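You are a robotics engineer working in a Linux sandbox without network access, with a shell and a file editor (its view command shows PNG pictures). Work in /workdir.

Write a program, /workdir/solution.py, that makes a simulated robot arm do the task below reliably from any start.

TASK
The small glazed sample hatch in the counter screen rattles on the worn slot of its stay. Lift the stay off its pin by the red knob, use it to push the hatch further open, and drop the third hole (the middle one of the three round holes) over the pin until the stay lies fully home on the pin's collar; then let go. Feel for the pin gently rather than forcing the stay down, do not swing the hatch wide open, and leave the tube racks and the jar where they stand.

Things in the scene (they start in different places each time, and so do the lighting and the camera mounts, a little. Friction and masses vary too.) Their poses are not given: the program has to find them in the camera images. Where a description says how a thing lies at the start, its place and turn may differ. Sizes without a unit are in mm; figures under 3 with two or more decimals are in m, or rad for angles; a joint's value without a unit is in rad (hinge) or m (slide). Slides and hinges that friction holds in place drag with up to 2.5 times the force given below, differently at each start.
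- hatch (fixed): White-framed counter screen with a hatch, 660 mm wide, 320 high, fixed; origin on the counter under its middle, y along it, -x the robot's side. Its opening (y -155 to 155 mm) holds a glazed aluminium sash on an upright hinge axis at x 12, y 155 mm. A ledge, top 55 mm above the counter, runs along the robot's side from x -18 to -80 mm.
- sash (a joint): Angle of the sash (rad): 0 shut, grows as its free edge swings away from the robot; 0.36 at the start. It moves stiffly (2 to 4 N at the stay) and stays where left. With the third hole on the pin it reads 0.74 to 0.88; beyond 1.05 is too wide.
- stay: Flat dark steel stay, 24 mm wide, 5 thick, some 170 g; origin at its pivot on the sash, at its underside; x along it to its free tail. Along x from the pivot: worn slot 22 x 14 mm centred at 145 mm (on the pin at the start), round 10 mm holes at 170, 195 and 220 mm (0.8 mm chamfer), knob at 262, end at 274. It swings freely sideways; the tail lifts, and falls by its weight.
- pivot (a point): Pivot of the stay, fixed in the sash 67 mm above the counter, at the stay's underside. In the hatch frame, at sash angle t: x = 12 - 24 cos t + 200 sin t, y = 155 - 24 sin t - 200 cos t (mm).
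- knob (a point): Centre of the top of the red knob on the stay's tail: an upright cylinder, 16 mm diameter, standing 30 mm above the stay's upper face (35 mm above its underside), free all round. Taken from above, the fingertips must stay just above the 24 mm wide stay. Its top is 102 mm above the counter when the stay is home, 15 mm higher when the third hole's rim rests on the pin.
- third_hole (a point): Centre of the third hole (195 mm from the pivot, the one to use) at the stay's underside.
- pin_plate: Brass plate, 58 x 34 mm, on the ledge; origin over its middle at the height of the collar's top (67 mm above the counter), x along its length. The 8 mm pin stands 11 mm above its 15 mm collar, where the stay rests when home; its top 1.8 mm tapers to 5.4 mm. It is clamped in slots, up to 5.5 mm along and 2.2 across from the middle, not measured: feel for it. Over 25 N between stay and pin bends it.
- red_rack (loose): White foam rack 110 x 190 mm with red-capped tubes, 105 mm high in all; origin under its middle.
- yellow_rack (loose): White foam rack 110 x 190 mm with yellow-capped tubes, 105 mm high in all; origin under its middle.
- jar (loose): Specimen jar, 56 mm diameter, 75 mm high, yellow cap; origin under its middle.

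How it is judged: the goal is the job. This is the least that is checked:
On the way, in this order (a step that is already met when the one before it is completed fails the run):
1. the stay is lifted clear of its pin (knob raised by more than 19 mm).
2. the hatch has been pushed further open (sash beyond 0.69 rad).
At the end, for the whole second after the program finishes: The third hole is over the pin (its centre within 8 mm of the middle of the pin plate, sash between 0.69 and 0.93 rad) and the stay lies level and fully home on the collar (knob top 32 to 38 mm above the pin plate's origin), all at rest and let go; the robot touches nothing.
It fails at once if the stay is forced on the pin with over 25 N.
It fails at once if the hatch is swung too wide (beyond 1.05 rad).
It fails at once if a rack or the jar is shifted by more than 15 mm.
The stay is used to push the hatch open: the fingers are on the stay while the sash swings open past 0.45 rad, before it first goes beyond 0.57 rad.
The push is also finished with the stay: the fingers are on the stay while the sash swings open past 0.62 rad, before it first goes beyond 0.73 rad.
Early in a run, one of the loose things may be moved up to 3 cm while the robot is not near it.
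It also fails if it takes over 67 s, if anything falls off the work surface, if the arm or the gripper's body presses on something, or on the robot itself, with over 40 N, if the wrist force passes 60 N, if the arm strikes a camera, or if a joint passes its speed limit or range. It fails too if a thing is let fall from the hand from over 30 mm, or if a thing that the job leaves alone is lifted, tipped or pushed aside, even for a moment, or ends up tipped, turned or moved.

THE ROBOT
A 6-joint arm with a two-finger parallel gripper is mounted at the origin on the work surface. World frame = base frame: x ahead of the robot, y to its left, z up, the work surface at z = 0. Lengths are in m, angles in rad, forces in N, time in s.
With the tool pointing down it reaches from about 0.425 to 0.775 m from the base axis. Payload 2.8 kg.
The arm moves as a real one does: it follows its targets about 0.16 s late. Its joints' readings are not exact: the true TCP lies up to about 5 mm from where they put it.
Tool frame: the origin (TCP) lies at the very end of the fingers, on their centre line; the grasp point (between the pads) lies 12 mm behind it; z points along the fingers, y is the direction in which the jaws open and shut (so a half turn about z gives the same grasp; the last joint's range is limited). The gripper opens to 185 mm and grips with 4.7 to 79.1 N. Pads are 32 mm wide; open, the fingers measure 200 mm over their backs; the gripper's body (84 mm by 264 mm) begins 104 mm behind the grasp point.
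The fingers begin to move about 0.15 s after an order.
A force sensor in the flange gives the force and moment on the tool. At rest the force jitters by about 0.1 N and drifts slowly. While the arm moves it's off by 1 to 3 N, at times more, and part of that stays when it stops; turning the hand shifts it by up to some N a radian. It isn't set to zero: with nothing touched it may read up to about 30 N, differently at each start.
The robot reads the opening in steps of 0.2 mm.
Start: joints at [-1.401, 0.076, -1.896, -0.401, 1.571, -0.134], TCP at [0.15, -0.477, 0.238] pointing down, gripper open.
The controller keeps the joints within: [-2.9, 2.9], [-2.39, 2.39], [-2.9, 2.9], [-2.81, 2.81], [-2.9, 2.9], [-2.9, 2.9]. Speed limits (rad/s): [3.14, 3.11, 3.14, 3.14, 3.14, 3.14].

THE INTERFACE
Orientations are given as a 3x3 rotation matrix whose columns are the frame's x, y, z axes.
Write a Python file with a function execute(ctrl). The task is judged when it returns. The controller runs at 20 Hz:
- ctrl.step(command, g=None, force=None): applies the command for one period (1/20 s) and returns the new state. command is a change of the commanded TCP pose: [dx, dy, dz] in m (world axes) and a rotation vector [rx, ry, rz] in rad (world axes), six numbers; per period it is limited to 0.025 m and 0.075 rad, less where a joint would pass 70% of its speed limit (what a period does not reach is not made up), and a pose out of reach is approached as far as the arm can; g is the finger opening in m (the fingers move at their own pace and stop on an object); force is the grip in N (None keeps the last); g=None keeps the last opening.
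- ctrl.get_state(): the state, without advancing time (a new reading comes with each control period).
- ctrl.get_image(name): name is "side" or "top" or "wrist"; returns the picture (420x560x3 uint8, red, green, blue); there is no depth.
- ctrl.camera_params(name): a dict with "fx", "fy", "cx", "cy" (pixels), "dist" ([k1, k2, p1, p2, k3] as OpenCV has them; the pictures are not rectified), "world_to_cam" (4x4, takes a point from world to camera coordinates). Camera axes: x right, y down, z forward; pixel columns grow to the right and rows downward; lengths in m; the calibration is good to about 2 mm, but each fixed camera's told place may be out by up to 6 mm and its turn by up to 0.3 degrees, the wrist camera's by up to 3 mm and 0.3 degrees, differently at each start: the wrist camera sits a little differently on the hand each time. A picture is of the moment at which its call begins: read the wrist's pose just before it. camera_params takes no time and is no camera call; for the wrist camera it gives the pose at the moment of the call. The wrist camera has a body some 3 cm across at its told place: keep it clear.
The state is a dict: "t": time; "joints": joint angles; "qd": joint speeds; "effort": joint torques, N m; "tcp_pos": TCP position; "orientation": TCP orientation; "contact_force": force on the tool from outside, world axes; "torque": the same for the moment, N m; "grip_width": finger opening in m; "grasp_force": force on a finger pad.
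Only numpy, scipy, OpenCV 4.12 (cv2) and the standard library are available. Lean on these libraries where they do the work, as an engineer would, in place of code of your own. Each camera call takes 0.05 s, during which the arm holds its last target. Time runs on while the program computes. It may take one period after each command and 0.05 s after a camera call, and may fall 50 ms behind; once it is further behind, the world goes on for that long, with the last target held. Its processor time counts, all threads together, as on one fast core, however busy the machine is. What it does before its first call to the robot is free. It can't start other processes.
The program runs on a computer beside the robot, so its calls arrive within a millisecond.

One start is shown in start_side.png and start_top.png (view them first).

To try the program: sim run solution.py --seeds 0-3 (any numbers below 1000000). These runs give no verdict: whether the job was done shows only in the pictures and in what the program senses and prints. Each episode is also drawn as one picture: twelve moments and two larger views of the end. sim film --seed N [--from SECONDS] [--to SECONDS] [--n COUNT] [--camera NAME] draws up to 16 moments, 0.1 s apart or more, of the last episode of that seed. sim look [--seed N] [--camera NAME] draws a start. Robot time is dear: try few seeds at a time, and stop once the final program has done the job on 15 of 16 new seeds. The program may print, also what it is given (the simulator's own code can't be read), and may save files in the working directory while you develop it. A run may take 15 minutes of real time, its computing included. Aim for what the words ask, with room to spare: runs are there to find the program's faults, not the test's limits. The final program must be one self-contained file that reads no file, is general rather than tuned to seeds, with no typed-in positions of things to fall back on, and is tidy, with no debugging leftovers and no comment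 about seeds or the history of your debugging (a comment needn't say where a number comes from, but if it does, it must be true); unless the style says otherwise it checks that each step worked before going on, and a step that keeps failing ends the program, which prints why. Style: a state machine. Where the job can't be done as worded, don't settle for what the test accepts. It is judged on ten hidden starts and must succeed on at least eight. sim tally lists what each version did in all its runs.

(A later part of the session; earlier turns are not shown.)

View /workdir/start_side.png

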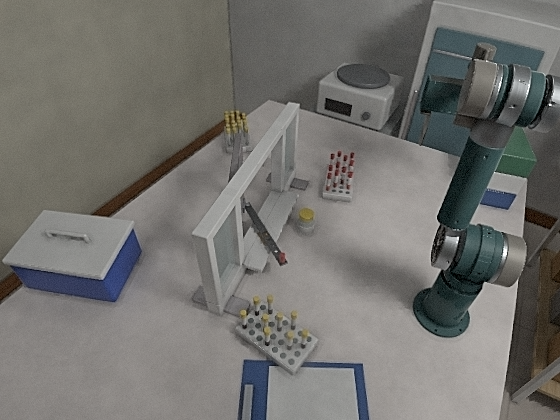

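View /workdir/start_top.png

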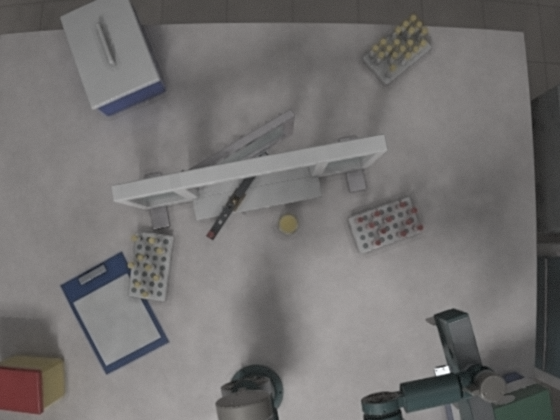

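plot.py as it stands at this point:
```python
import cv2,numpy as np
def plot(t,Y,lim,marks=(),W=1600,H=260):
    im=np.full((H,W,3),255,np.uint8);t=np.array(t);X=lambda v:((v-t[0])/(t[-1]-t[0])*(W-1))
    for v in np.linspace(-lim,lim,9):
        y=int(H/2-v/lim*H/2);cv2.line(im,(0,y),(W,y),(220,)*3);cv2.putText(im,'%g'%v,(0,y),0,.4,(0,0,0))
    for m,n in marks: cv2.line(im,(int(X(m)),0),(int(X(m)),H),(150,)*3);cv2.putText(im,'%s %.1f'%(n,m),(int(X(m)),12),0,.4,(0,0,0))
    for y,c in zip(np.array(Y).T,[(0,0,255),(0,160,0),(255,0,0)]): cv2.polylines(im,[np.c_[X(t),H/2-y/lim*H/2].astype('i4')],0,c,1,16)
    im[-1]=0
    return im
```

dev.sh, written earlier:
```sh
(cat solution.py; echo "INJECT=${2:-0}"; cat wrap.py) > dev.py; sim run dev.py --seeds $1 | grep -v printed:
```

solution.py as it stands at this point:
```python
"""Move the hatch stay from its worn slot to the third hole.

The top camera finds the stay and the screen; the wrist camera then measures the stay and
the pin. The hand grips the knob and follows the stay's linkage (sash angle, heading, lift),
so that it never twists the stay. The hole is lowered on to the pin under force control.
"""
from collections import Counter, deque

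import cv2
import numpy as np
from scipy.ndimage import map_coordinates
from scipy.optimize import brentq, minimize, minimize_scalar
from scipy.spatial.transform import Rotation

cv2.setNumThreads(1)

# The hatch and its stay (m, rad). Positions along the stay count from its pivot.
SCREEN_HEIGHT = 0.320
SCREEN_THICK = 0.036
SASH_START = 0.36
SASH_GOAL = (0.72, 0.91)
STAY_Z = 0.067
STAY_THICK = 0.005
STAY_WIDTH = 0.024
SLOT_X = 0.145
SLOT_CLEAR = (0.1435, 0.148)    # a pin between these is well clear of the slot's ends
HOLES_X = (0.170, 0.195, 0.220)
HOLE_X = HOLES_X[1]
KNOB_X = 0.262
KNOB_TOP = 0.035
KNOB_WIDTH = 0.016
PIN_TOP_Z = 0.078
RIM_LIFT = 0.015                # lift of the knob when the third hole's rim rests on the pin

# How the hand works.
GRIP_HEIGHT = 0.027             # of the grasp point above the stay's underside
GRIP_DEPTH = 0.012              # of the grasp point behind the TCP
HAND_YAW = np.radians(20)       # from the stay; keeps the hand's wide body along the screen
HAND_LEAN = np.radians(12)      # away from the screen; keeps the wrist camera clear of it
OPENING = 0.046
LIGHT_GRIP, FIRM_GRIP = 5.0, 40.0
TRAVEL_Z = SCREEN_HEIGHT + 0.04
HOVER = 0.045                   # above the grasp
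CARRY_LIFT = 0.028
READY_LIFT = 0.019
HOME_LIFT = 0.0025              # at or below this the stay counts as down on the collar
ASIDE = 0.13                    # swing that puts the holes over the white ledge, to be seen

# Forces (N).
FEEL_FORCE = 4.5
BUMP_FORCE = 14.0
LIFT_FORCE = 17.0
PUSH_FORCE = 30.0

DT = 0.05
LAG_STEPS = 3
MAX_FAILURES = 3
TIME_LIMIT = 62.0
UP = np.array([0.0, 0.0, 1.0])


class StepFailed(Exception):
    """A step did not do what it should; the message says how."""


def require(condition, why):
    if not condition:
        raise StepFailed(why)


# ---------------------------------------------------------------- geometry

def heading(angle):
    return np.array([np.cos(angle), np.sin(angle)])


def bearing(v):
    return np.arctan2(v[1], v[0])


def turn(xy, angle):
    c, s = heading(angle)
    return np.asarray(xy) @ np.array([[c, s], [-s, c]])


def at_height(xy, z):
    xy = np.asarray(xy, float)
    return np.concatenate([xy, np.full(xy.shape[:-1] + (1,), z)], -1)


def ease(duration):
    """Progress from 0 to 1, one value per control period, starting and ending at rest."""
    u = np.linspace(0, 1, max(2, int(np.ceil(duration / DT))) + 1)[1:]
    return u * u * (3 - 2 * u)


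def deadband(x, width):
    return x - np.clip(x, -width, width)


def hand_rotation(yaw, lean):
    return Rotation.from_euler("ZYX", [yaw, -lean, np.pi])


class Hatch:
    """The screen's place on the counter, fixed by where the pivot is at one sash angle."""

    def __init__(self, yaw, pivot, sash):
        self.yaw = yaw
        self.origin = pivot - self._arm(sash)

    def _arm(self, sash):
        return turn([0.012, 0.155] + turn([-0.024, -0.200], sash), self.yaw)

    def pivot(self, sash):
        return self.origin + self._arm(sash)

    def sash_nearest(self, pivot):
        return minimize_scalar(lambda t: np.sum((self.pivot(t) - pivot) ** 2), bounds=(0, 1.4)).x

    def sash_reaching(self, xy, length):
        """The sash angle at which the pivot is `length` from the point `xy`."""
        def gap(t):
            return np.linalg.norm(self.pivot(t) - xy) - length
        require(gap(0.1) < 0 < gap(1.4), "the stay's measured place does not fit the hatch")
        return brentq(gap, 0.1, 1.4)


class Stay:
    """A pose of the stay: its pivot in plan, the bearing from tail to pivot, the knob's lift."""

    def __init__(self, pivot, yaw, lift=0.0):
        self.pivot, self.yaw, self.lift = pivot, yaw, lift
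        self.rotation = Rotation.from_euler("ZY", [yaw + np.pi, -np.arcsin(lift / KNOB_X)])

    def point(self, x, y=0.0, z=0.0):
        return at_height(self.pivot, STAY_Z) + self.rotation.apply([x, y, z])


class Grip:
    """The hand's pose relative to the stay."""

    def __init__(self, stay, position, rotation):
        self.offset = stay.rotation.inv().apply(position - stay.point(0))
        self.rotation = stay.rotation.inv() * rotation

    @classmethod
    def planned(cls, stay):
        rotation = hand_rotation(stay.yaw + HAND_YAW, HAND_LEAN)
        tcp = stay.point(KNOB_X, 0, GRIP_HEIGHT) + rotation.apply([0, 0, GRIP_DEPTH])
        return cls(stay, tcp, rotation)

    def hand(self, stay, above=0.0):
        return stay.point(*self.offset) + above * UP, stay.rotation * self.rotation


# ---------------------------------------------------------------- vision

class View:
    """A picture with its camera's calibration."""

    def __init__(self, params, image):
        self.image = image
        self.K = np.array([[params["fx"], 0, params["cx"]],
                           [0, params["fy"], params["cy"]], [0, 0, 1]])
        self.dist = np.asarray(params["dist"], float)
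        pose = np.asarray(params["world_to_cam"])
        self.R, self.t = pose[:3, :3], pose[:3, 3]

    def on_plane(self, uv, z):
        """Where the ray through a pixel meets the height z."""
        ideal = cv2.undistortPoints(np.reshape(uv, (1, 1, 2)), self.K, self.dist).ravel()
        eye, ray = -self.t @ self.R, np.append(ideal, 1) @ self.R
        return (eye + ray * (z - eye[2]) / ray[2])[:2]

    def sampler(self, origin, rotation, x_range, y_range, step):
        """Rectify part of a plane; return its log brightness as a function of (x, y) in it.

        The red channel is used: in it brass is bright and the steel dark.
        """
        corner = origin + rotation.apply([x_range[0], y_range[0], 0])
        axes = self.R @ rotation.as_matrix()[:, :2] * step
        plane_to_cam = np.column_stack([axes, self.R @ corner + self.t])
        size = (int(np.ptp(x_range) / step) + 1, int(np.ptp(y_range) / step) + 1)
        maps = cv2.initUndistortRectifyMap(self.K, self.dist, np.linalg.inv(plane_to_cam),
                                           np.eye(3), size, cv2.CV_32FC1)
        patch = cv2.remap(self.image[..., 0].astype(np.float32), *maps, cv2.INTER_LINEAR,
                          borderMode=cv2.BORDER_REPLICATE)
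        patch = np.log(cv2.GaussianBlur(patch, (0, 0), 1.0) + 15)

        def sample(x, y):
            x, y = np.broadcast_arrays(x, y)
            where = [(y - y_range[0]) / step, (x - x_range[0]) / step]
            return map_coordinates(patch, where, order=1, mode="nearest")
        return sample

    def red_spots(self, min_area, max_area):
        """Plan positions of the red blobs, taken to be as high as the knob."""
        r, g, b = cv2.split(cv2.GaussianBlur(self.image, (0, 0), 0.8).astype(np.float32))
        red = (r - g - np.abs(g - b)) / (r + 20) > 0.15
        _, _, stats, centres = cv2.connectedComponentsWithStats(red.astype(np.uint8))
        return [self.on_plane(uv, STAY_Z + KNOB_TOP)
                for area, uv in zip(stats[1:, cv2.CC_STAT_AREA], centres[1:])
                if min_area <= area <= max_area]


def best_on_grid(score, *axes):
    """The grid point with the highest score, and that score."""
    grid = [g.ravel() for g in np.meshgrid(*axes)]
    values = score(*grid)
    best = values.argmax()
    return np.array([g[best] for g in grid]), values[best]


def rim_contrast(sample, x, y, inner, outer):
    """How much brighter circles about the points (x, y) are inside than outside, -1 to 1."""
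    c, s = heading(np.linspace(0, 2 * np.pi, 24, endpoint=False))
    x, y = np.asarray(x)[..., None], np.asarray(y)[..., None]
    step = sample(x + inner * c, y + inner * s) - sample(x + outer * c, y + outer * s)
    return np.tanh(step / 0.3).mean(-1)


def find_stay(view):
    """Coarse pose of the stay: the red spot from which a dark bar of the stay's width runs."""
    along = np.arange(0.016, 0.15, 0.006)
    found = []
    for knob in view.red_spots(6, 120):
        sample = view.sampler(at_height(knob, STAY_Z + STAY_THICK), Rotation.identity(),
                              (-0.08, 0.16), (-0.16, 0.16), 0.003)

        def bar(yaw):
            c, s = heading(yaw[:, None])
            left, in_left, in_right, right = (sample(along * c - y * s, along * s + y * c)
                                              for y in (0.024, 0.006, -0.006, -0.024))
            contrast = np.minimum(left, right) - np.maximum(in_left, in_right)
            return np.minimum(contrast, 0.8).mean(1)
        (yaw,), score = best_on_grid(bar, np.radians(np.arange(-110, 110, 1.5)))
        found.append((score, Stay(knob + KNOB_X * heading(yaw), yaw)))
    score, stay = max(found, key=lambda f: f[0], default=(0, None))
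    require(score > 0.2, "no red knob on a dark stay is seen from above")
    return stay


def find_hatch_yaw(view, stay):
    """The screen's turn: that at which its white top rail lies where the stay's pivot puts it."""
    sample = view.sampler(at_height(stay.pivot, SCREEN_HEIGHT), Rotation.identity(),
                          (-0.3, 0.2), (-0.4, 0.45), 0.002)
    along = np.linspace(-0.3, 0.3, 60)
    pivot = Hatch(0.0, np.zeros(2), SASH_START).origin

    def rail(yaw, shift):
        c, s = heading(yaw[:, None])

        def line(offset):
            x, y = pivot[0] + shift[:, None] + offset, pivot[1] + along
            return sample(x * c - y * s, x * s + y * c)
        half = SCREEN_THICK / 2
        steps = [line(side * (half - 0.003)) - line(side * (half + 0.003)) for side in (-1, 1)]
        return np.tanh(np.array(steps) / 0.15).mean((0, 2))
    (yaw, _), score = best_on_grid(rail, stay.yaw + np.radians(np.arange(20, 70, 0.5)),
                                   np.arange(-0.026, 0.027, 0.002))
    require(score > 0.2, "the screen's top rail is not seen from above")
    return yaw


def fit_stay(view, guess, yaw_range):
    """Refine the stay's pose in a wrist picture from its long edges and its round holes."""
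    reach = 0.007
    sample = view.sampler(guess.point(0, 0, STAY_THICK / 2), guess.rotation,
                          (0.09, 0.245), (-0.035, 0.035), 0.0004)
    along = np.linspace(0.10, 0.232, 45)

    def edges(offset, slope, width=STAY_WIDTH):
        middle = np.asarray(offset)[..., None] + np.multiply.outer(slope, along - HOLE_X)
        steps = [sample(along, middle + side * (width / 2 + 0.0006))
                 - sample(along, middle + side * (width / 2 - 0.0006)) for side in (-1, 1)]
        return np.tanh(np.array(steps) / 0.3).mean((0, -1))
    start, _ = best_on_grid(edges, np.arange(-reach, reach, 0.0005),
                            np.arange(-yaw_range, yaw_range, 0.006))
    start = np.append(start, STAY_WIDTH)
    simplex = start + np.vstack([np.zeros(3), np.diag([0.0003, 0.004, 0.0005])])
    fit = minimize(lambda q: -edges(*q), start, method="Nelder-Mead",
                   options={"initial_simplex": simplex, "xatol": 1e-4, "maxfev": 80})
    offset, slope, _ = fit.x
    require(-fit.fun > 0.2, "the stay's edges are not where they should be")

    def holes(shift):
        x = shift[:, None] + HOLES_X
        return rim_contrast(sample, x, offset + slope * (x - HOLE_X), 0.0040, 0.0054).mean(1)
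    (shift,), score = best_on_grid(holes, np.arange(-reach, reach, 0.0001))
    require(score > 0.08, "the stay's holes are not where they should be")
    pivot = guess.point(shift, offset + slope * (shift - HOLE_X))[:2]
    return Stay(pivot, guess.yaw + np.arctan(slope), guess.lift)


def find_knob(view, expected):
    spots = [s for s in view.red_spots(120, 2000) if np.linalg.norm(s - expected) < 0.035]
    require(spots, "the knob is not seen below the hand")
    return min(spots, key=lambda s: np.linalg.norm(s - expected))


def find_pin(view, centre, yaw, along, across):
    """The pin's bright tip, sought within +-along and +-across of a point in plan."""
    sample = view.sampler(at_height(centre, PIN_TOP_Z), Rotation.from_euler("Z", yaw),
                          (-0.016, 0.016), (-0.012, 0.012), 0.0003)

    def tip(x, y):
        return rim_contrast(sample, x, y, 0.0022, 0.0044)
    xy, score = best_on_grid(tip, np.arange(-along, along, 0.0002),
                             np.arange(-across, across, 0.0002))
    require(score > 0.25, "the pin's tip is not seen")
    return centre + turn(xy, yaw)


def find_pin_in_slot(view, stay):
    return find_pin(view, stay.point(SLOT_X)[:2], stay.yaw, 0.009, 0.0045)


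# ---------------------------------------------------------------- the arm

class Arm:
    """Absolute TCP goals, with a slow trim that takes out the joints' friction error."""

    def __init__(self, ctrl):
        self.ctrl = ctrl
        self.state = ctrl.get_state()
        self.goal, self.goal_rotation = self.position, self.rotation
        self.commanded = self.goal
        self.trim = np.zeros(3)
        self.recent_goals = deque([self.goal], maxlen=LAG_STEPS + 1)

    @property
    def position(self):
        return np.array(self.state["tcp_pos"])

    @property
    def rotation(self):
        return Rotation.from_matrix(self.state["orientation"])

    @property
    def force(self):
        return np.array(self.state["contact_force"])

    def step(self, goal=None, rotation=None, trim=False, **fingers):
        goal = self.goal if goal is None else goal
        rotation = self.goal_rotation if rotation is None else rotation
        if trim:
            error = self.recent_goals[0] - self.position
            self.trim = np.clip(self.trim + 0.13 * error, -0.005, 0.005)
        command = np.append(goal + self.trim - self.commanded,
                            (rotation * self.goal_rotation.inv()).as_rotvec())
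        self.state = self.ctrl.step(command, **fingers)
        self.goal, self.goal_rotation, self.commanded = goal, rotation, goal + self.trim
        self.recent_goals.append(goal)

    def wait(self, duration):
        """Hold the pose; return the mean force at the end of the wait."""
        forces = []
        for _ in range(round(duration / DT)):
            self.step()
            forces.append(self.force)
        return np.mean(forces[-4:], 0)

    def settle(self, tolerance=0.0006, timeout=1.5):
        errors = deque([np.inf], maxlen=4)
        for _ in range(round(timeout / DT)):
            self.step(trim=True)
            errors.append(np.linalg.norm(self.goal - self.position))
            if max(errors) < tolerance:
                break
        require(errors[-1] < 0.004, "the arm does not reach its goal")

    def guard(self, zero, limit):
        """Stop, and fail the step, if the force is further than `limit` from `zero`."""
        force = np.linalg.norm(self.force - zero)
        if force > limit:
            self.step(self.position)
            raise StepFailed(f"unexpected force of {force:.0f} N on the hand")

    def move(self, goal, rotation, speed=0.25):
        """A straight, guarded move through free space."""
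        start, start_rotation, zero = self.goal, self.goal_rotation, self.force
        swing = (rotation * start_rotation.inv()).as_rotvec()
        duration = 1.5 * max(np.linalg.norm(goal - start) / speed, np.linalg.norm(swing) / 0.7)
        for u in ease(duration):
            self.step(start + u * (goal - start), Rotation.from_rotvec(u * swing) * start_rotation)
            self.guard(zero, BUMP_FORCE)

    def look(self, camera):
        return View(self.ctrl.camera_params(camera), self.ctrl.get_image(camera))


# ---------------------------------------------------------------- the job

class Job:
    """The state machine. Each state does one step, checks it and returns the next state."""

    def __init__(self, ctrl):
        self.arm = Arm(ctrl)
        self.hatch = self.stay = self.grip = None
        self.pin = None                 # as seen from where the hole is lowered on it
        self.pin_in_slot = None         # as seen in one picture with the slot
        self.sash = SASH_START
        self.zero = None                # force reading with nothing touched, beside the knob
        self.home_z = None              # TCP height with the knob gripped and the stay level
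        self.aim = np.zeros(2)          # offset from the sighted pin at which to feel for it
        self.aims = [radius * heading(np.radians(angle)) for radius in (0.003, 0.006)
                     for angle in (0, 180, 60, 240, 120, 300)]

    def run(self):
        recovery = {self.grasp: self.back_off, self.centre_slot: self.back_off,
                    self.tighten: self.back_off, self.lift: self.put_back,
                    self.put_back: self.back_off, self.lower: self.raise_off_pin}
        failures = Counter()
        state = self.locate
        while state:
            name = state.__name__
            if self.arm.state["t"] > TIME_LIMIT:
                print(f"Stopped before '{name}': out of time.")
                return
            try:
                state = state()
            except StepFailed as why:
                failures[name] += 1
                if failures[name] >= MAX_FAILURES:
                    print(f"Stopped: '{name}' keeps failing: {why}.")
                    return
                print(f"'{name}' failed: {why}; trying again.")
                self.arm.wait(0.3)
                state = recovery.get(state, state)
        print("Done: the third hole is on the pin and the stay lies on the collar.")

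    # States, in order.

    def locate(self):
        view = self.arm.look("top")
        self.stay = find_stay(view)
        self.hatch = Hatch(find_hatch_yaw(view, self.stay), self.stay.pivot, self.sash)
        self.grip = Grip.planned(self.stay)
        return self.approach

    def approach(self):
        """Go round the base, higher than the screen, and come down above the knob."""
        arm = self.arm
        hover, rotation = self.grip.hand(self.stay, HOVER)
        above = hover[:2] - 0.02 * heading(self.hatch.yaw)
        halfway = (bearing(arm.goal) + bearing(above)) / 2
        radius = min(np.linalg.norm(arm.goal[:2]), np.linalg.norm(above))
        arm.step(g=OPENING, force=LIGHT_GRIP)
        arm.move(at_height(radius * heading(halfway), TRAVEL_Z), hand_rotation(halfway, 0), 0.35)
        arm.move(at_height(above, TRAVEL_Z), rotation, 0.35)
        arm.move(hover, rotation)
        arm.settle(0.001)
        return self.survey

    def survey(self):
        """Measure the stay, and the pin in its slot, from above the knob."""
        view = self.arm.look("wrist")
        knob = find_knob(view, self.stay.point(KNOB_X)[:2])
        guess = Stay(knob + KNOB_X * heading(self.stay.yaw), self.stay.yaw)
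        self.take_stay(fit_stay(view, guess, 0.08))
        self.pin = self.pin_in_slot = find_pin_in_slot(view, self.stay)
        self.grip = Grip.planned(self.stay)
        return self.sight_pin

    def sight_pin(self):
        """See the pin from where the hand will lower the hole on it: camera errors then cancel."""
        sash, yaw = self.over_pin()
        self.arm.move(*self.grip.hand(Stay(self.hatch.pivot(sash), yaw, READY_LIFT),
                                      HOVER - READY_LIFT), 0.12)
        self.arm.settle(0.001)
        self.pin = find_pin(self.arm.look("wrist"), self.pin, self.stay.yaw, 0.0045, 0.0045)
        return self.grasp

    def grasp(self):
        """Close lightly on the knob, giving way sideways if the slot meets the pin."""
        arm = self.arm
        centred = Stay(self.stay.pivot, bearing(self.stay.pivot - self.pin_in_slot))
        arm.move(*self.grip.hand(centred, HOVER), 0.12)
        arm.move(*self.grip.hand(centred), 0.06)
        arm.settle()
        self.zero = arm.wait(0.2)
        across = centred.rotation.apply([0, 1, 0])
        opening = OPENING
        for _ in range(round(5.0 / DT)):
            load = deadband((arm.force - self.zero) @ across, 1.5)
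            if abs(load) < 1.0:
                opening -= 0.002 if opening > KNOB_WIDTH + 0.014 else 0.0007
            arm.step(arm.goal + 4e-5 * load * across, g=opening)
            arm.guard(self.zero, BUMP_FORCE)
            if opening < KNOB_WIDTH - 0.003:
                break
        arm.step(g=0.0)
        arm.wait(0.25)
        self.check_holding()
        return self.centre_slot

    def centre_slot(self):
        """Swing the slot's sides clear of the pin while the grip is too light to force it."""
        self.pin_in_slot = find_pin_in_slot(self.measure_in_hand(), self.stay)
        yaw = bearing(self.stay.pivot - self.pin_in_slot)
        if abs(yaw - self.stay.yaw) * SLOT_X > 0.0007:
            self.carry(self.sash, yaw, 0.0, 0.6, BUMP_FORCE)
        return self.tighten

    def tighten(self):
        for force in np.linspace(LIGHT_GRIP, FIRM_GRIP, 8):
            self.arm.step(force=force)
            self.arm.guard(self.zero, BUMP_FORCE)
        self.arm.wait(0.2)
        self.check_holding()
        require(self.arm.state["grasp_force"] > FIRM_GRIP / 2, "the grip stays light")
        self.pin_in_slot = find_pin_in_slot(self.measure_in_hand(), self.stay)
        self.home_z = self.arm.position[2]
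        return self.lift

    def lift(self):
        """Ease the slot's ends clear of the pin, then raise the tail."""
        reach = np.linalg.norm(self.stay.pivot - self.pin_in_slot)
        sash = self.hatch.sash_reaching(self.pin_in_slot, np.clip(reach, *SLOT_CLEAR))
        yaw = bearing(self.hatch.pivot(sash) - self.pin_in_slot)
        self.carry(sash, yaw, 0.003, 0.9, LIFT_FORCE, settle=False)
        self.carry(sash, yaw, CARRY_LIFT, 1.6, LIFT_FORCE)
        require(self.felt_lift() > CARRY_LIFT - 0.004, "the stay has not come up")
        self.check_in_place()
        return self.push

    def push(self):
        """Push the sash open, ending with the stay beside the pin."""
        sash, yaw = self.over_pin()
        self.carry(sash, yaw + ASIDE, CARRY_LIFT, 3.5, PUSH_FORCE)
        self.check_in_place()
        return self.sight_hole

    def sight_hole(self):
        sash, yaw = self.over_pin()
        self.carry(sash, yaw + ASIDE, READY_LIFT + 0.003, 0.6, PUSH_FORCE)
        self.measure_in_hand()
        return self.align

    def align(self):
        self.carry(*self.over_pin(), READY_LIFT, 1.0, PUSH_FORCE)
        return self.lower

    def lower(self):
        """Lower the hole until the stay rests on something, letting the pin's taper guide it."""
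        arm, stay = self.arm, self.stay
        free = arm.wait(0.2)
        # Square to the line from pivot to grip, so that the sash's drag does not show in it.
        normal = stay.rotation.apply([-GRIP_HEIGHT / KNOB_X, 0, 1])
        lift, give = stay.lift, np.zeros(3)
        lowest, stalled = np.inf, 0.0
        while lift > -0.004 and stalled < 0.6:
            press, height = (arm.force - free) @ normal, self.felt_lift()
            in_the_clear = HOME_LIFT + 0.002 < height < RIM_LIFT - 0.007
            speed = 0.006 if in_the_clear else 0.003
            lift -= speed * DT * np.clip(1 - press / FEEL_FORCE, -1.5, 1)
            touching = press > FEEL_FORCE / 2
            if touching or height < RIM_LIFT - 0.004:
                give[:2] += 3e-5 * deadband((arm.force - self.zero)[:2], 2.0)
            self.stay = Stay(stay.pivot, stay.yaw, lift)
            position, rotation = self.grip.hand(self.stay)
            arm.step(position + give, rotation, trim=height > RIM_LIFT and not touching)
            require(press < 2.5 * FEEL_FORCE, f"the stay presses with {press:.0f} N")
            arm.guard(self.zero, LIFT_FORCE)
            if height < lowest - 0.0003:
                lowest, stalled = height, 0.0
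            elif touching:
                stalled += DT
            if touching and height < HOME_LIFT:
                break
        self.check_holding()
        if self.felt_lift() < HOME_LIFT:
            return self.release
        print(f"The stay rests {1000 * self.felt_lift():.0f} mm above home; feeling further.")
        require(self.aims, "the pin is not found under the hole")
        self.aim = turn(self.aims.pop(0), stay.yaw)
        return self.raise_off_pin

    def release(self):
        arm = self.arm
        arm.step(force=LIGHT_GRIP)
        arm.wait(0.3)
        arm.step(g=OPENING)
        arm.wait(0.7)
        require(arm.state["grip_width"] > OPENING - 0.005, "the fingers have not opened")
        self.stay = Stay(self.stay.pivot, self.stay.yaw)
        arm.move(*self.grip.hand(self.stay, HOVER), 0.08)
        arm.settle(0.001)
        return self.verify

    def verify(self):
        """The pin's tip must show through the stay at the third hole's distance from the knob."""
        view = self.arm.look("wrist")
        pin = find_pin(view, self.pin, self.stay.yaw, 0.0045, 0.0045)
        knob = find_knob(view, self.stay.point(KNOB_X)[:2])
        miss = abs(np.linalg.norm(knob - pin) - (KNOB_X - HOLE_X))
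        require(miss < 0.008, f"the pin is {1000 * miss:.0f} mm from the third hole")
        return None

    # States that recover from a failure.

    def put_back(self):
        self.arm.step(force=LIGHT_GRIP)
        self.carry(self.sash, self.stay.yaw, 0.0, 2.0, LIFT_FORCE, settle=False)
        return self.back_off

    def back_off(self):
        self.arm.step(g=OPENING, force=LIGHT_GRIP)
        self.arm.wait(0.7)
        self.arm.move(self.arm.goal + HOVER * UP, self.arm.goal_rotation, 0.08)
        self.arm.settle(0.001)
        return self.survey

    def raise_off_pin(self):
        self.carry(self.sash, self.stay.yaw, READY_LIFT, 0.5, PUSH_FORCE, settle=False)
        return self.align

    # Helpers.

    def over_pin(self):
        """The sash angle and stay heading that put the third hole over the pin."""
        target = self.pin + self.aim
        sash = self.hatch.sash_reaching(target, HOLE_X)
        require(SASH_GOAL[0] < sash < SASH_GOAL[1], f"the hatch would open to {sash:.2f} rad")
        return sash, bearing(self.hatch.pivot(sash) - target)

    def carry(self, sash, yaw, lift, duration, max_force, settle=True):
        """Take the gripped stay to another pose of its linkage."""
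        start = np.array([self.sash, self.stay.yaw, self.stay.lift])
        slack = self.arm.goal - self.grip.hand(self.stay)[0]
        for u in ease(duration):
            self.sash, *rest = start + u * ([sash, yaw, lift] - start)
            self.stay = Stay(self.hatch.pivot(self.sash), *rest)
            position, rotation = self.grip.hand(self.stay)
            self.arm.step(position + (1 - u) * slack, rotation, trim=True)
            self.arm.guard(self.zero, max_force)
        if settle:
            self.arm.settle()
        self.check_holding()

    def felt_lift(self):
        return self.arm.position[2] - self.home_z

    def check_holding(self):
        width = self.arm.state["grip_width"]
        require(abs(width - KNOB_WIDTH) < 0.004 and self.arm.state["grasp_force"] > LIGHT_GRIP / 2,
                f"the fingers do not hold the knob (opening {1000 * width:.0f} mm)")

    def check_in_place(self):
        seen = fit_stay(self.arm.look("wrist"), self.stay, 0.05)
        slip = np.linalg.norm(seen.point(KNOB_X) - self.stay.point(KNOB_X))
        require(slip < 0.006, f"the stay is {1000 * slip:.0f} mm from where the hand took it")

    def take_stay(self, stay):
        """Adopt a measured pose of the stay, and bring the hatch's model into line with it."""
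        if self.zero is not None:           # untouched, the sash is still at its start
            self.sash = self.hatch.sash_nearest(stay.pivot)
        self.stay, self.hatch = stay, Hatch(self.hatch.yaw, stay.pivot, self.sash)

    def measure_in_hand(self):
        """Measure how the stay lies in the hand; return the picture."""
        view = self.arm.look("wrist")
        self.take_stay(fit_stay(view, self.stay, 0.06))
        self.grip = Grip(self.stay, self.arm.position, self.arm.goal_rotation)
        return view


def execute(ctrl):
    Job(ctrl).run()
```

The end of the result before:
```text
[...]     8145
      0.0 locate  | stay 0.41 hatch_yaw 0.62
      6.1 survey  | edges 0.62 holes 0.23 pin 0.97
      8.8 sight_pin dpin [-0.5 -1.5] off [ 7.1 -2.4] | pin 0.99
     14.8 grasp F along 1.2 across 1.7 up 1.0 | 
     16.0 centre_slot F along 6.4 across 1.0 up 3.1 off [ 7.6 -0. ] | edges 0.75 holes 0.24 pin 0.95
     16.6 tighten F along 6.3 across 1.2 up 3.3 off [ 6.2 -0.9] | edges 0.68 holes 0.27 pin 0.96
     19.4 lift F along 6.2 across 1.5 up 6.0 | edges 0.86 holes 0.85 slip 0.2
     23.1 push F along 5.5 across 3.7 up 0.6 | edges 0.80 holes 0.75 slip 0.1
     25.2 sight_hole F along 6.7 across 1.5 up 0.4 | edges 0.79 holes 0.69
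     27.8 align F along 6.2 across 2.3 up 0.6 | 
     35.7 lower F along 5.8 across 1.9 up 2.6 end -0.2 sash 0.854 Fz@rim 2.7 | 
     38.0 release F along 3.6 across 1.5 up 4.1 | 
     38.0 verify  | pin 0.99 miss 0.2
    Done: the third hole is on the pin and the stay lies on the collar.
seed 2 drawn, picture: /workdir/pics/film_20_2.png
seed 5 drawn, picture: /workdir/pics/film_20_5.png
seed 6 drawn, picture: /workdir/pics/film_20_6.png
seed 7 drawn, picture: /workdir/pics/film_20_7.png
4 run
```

```bash
cd /workdir; python3 - <<'E'
s=open('solution.py').read()
def rep(a,b):
    global s
    assert s.count(a)==1,a
    s=s.replace(a,b)
rep("""        if abs(yaw - self.stay.yaw) * SLOT_X > 0.0007:
            self.carry(self.sash, yaw, 0.0, 0.6, BUMP_FORCE)
""","""        self.carry(self.sash, yaw, EASE_LIFT, 0.8, BUMP_FORCE, settle=False)
        self.arm.wait(0.3)
""")
rep("""        self.home_z = self.arm.position[2]
        return self.lift""","""        return self.lift""")
rep("""        self.check_holding()
        return self.centre_slot""","""        self.check_holding()
        self.home_z = arm.position[2]
        return self.centre_slot""")
rep("self.carry(sash, yaw, 0.003, 0.9,","self.carry(sash, yaw, 2 * EASE_LIFT, 0.8,")
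rep("CARRY_LIFT = 0.028\n","EASE_LIFT = 0.003               # just off the collar\nCARRY_LIFT = 0.029\n")
rep("READY_LIFT = 0.019","READY_LIFT = 0.020")
rep("HOME_LIFT = 0.0025              # at or below this the stay counts as down on the collar","HOME_LIFT = 0.003               # a stay that stops below this has met the collar")
rep("""            if touching and height < HOME_LIFT:
                break
""","")
rep("stay.yaw, 0.009, 0.0045)","stay.yaw, 0.0105, 0.0045)")
rep("best_on_grid(holes, np.arange(-reach, reach, 0.0001))","best_on_grid(holes, np.arange(-0.005, 0.005, 0.0001))")
rep("    reach = 0.007\n","");rep("np.arange(-reach, reach, 0.0005)","np.arange(-0.007, 0.007, 0.0005)")
rep("slip < 0.006","slip < 0.004")
rep("""        self.stay = Stay(self.stay.pivot, self.stay.yaw)
        arm.move""","""        self.stay = Stay(self.stay.pivot, self.stay.yaw)
        arm.move""")
rep("""        view = self.arm.look("wrist")
        self.take_stay(fit_stay(view, self.stay, 0.06))""","""        view = self.arm.look("wrist")
        guess = Stay(self.stay.pivot, self.stay.yaw, self.felt_lift())
        self.take_stay(fit_stay(view, guess, 0.06))""")
open('solution.py','w').write(s)
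E
sh dev.sh 6,8 0.0022; sh dev.sh 9,10 0.004
```

```text
seed 6: ran (64.7 s)
  peaks (forces smoothed over 0.04 s; joint_speed as a share of its limit): {'wrist_N': 28.08, 'joint_speed': 0.32}
    9356
      0.0 locate  | stay 0.45 hatch_yaw 0.69
      5.0 survey  | edges 0.56 holes 0.37 pin 0.97
      7.7 sight_pin dpin [-0.5  0.1] off [-0.4  0.6] inject [1.7 1.4] | pin 0.92
     13.6 grasp F along 1.2 across 2.1 up 0.9 | 
     14.7 centre_slot F along 6.0 across 0.5 up 0.8 off [ 0.5 -0. ] | edges 0.52 holes 0.39 pin 0.96
     15.3 tighten F along 2.8 across 0.6 up -0.3 off [-0.5 -0.3] | edges 0.58 holes 0.31 pin 0.97
     17.9 lift F along 5.9 across 1.0 up -0.0 | edges 0.83 holes 0.69 slip 0.2
     21.7 push F along 4.9 across 3.2 up 1.0 | edges 0.85 holes 0.71 slip 0.6
     23.9 sight_hole F along 5.4 across 2.7 up 0.7 | edges 0.80 holes 0.61
     25.2 align F along 6.1 across 3.4 up -0.3 | 
    The stay rests 12 mm above home; feeling further.
     29.1 lower F along 5.7 across 5.4 up 5.2 end 11.9 sash 0.817 Fz@rim 6.5 | 
     29.6 raise_off_pin F along 6.6 across 3.3 up 0.9 | 
     31.1 align F along 6.5 across 1.9 up 0.0 | 
     34.4 lower F along 8.5 across 3.1 up 12.5 end 14.0 sash 0.846 Fz@rim 14.1 | 
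    'lower' failed: the stay presses with 12 N; trying again.
     35.2 raise_off_pin F along 8.7 across 3.0 up 25.2 | 
     37.7 align F along 6.7 across 2.5 up -0.6 | 
    The stay rests 14 mm above home; feeling further.
     40.9 lower F along 6.5 across 3.2 up 6.0 end 14.1 sash 0.846 Fz@rim 8.3 | 
     41.4 raise_off_pin F along 8.3 across 2.7 up 16.7 | 
     43.3 align F along 6.1 across 3.5 up -0.3 | 
    The stay rests 13 mm above home; feeling further.
     47.5 lower F along 5.4 across 5.1 up 4.3 end 12.6 sash 0.789 Fz@rim 5.6 | 
     48.0 raise_off_pin F along 21.1 across 6.2 up 5.0 | 
     50.5 align F along 7.2 across 2.3 up 0.3 | 
    The stay rests 14 mm above home; feeling further.
     53.5 lower F along 6.5 across 2.1 up 8.0 end 14.2 sash 0.832 Fz@rim 9.7 | 
     54.0 raise_off_pin F along 8.6 across 1.5 up 18.0 | 
     56.5 align F along 5.7 across 2.2 up -0.3 | 
     63.4 lower F along 5.6 across 5.9 up 7.0 end -0.3 sash 0.803 Fz@rim 2.0 | 
    Stopped before 'release': out of time.
seed 8: ran (46.75 s)
  peaks (forces smoothed over 0.04 s; joint_speed as a share of its limit): {'wrist_N': 16.68, 'joint_speed': 0.36}
    3453
      0.0 locate  | stay 0.60 hatch_yaw 0.63
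      5.1 survey  | edges 0.64 holes 0.45 pin 0.96
      7.6 sight_pin dpin [-0.7 -1.3] off [ 0.2 -0. ] inject [-1.8 -1.2] | pin 0.89
     13.5 grasp F along 2.0 across 1.3 up 1.6 | 
     14.7 centre_slot F along 6.2 across 0.9 up 0.5 off [ 1.1 -0. ] | edges 0.63 holes 0.52 pin 0.96
     15.2 tighten F along 4.8 across 0.4 up 0.0 off [1.7 0.3] | edges 0.64 holes 0.62 pin 0.95
     17.9 lift F along 6.1 across 0.6 up 0.6 | edges 0.87 holes 0.92 slip 0.5
     21.6 push F along 4.8 across 3.8 up 1.4 | edges 0.86 holes 0.95 slip 0.3
     23.8 sight_hole F along 7.4 across 1.5 up 0.4 | edges 0.77 holes 0.95
     26.4 align F along 7.7 across 1.2 up 0.6 | 
    The stay rests 13 mm above home; feeling further.
     30.5 lower F along 7.2 across 2.3 up 4.6 end 12.8 sash 0.807 Fz@rim 4.7 | 
     31.0 raise_off_pin F along 18.2 across 4.5 up 9.6 | 
     33.5 align F along 7.9 across 1.5 up 0.2 | 
     42.5 lower F along 12.4 across 10.4 up 9.8 end -0.3 sash 0.835 Fz@rim 10.0 | 
     45.4 release F along 8.1 across 1.3 up 8.5 | 
     45.4 verify  | pin 0.99 miss 0.8
    Done: the third hole is on the pin and the stay lies on the collar.
seed 6 drawn, picture: /workdir/pics/film_22_6.png
seed 8 drawn, picture: /workdir/pics/film_22_8.png
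2 run
seed 9: ran (47.55 s, 0.05 s of it while the program computed)
  peaks (forces smoothed over 0.04 s; joint_speed as a share of its limit): {'wrist_N': 17.76, 'joint_speed': 0.3}
    0105
      0.0 locate  | stay 0.61 hatch_yaw 0.79
      5.2 survey  | edges 0.62 holes 0.44 pin 0.85
      7.7 sight_pin dpin [-0.5  0.1] off [-3.  -1.8] inject [-0.2 -4. ] | pin 0.82
     13.5 grasp F along 1.3 across 0.9 up 0.5 | 
     14.7 centre_slot F along 6.8 across 0.7 up 0.1 off [-2.5 -0. ] | edges 0.73 holes 0.55 pin 0.93
     15.2 tighten F along 4.5 across 0.7 up -0.8 off [-2.1 -0.9] | edges 0.67 holes 0.44 pin 0.93
     17.9 lift F along 5.5 across 0.7 up -0.1 | edges 0.86 holes 0.67 slip 0.8
     21.6 push F along 5.3 across 3.7 up -0.0 | edges 0.85 holes 0.92 slip 0.4
     23.8 sight_hole F along 6.1 across 0.8 up -0.6 | edges 0.83 holes 0.90
     25.1 align F along 5.8 across 1.8 up -1.2 | 
     28.2 lower F along 8.1 across 1.2 up 12.3 end 14.3 sash 0.772 Fz@rim 15.2 | 
    'lower' failed: the stay presses with 13 N; trying again.
     29.0 raise_off_pin F along 8.2 across 2.0 up 13.5 | 
     31.5 align F along 7.4 across 1.2 up -0.5 | 
     34.1 lower F along 6.2 across 1.5 up 8.6 end 14.4 sash 0.772 Fz@rim 10.5 | 
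    'lower' failed: the stay presses with 11 N; trying again.
     34.9 raise_off_pin F along 10.5 across 1.4 up 14.0 | 
     37.4 align F along 6.8 across 1.8 up -0.7 | 
    The stay rests 14 mm above home; feeling further.
     40.5 lower F along 6.1 across 0.9 up 6.2 end 14.5 sash 0.772 Fz@rim 8.9 | 
     41.0 raise_off_pin F along 10.6 across 1.8 up 10.3 | 
     43.5 align F along 6.9 across 2.0 up -0.4 | 
     46.2 lower F along 8.7 across 2.4 up 12.1 end 14.1 sash 0.799 Fz@rim 14.4 | 
    Stopped: 'lower' keeps failing: the stay presses with 12 N.
seed 10: ran (52.5 s, 0.05 s of it while the program computed)
  peaks (forces smoothed over 0.04 s; joint_speed as a share of its limit): {'wrist_N': 29.09, 'joint_speed': 0.31}
    6759
      0.0 locate  | stay 0.54 hatch_yaw 0.67
      5.1 survey  | edges 0.53 holes 0.22 pin 0.87
      7.1 sight_pin dpin [-1.3 -1.9] off [-2.6 -3.2] inject [ 1.2 -3.8] | pin 0.94
     12.9 grasp F along 2.1 across 1.4 up 1.1 | 
     14.1 centre_slot F along 5.6 across 0.5 up 0.5 off [-1.5 -0. ] | edges 0.54 holes 0.31 pin 0.94
     14.7 tighten F along 4.7 across 0.2 up -0.4 off [-1.1  0.1] | edges 0.60 holes 0.36 pin 0.98
     17.3 lift F along 7.3 across 0.7 up 0.7 | edges 0.84 holes 0.76 slip 0.6
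     21.1 push F along 6.7 across 4.3 up 0.7 | edges 0.94 holes 0.93 slip 0.4
     23.2 sight_hole F along 7.5 across 1.4 up 0.2 | edges 0.92 holes 0.82
     24.9 align F along 7.7 across 1.9 up 0.1 | 
     27.6 lower F along 9.9 across 3.0 up 13.1 end 14.1 sash 0.790 Fz@rim 14.5 | 
    'lower' failed: the stay presses with 12 N; trying again.
     28.4 raise_off_pin F along 11.9 across 3.2 up 18.3 | 
     30.9 align F along 8.1 across 2.3 up -0.3 | 
    The stay rests 14 mm above home; feeling further.
     33.9 lower F along 8.0 across 2.5 up 5.7 end 14.2 sash 0.790 Fz@rim 7.0 | 
     34.4 raise_off_pin F along 10.9 across 3.1 up 16.6 | 
     36.9 align F along 8.3 across 2.7 up 0.7 | 
    The stay rests 14 mm above home; feeling further.
     39.8 lower F along 9.0 across 2.3 up 8.0 end 14.1 sash 0.817 Fz@rim 9.4 | 
     40.3 raise_off_pin F along 12.1 across 3.5 up 21.3 | 
     42.5 align F along 8.6 across 1.8 up -0.2 | 
     45.0 lower F along 8.7 across 3.3 up 13.7 end 14.4 sash 0.764 Fz@rim 16.4 | 
    'lower' failed: the stay presses with 13 N; trying again.
     45.9 raise_off_pin F along 13.3 across 2.9 up 17.7 | 
     48.4 align F along 8.6 across 2.6 up 0.5 | 
     51.2 lower F along 10.4 across 3.5 up 12.9 end 14.4 sash 0.764 Fz@rim 14.7 | 
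    Stopped: 'lower' keeps failing: the stay presses with 11 N.
seed 9 drawn, picture: /workdir/pics/film_24_9.png
seed 10 drawn, picture: /workdir/pics/film_24_10.png
2 run
```

```bash
cd /workdir; cat > t9.py <<'E'
from solution import *
from plot import plot
import pickle,glob,sys
R=[]
for k in sys.argv[1:]:
    k,a,b=k.split(':')
    log,out=pickle.load(open('d/r_%s.pkl'%k,'rb'))
    L=[l for l in log if float(a)<=l[2]['t']<=float(b)];t=[l[2]['t'] for l in L]
    M=[(b[2]['t'],b[0]) for a,b in zip(L,L[1:]) if a[0]!=b[0]]
    yaw=bearing(L[-1][2]['orientation'][:,0])-HAND_YAW
    Rs=lambda v:np.r_[turn(v[:2],-yaw),v[2]]
    R.append(plot(t,[Rs(l[2]['contact_force']-l[3]) for l in L],20,M,H=240))
    p0=np.mean([l[2]['tcp_pos'] for l in L],0)
    A=plot(t,[1e3*Rs(l[2]['tcp_pos']-p0) for l in L],6,M,H=300);B=plot(t,[1e3*Rs(l[1]-p0) for l in L],6,M,H=300)
    R.append(np.minimum(A,(255-(255-B)*.35).astype('u1')))
cv2.imwrite('f.png',np.vstack(R))
E
python3 t9.py 9356:25:37 3453:26:40
```

View /workdir/f.png

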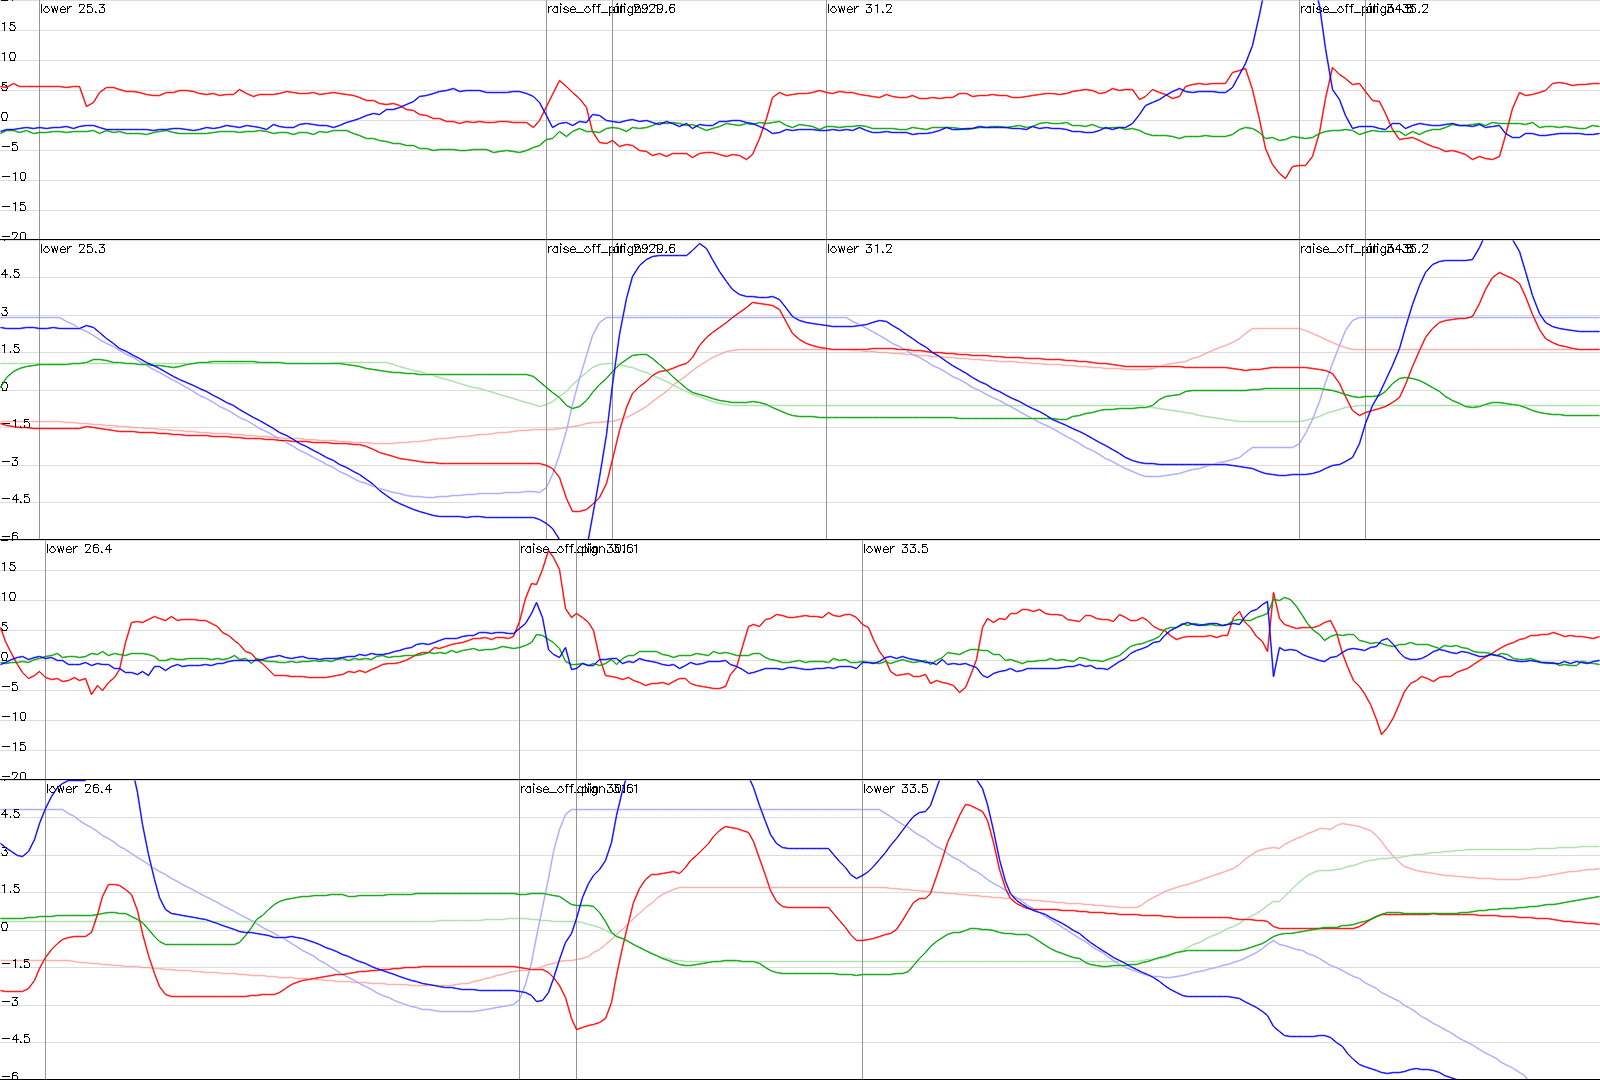

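```bash
cd /workdir; cat > kin.py <<'E'
import numpy as np,pickle,glob
from scipy.spatial.transform import Rotation as Ro
from scipy.optimize import least_squares
S=[l[2] for f in glob.glob('d/r_*') for l in pickle.load(open(f,'rb'))[0][::10]]
Q=np.array([s['joints'] for s in S]);P=np.array([s['tcp_pos'] for s in S]);O=Ro.from_matrix([s['orientation'] for s in S])
import itertools
best=[]
for sg in itertools.product([1,-1],repeat=3):
  for a5 in 'XZ':
   for a6 in 'XYZ':
    R1=Ro.from_euler('Z',Q[:,0]);R2=R1*Ro.from_euler('Y',sg[0]*Q[:,1]);R3=R2*Ro.from_euler('Y',-sg[0]*Q[:,2]);R4=R3*Ro.from_euler('Y',sg[0]*Q[:,3])
    R5=R4*Ro.from_euler(a5,sg[1]*Q[:,4]);R6=R5*Ro.from_euler(a6,sg[2]*Q[:,5]);D=R6.inv()*O
    e=(D*D[0].inv()).magnitude().max()
    A=np.concatenate([np.tile(np.eye(3),(len(Q),1,1))]+[r.as_matrix() for r in (R1,R2,R3,R4,R5,R6)],2).reshape(-1,21)
    x=np.linalg.lstsq(A,P.ravel(),rcond=1e-7)[0]
    best.append((e,np.abs(A@x-P.ravel()).max(),sg,a5,a6,x.reshape(-1,3).round(4),D[0].as_matrix().round(3)))
best.sort(key=lambda b:b[0]+b[1]);print(*best[0],sep='\n')
E
python3 kin.py
cat > probe.py <<'E'
import numpy as np,pickle
from scipy.spatial.transform import Rotation as Ro
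def execute(ctrl):
    s=ctrl.get_state();p=np.array(s['tcp_pos']);R=Ro.from_matrix(s['orientation']);log=[]
    key='%04d'%(abs(s['contact_force'][0])*1e4%1e4)
    def go(d,T,smooth=False):
        nonlocal p
        n=int(T/.05)
        for i in range(n):
            s=ctrl.step(np.r_[np.array(d)/n,0,0,0]);p=p+np.array(d)/n;log.append((p,R.as_matrix(),s))
    go([0,0,0],.3);go([0,0,-.08],.8);go([0,0,0],2);go([0,0,.006],2);go([0,0,0],1.5);go([0,0,-.006],2);go([0,0,0],.5);go([0,0,.01],.3);go([0,0,0],1);go([.005,0,0],1);go([-.005,0,0],1);go([0,0,0],1)
    pickle.dump(log,open('/workdir/d/j_%s.pkl'%key,'wb'))
E
sim run probe.py --seeds 2,8
```

```text
8.933674322215191e-16
6.106226635438361e-16
(1, 1, -1)
Z
Y
[[-0.     -0.      0.1318]
 [ 0.      0.0167  0.1318]
 [-0.      0.0167  0.3639]
 [-0.      0.0167  0.2775]
 [-0.      0.0167  0.1062]
 [-0.     -0.1398  0.1062]
 [ 0.     -0.1398  0.    ]]
[[-0. -1. -0.]
 [ 0.  0. -1.]
 [ 1. -0.  0.]]
seed 2: ran (14.6 s)
  peaks (forces smoothed over 0.04 s; joint_speed as a share of its limit): {'wrist_N': 1.97, 'joint_speed': 0.13}
seed 8: ran (14.6 s)
  peaks (forces smoothed over 0.04 s; joint_speed as a share of its limit): {'wrist_N': 1.97, 'joint_speed': 0.13}
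seed 2 drawn, picture: /workdir/pics/film_26_2.png
seed 8 drawn, picture: /workdir/pics/film_26_8.png
2 run
```

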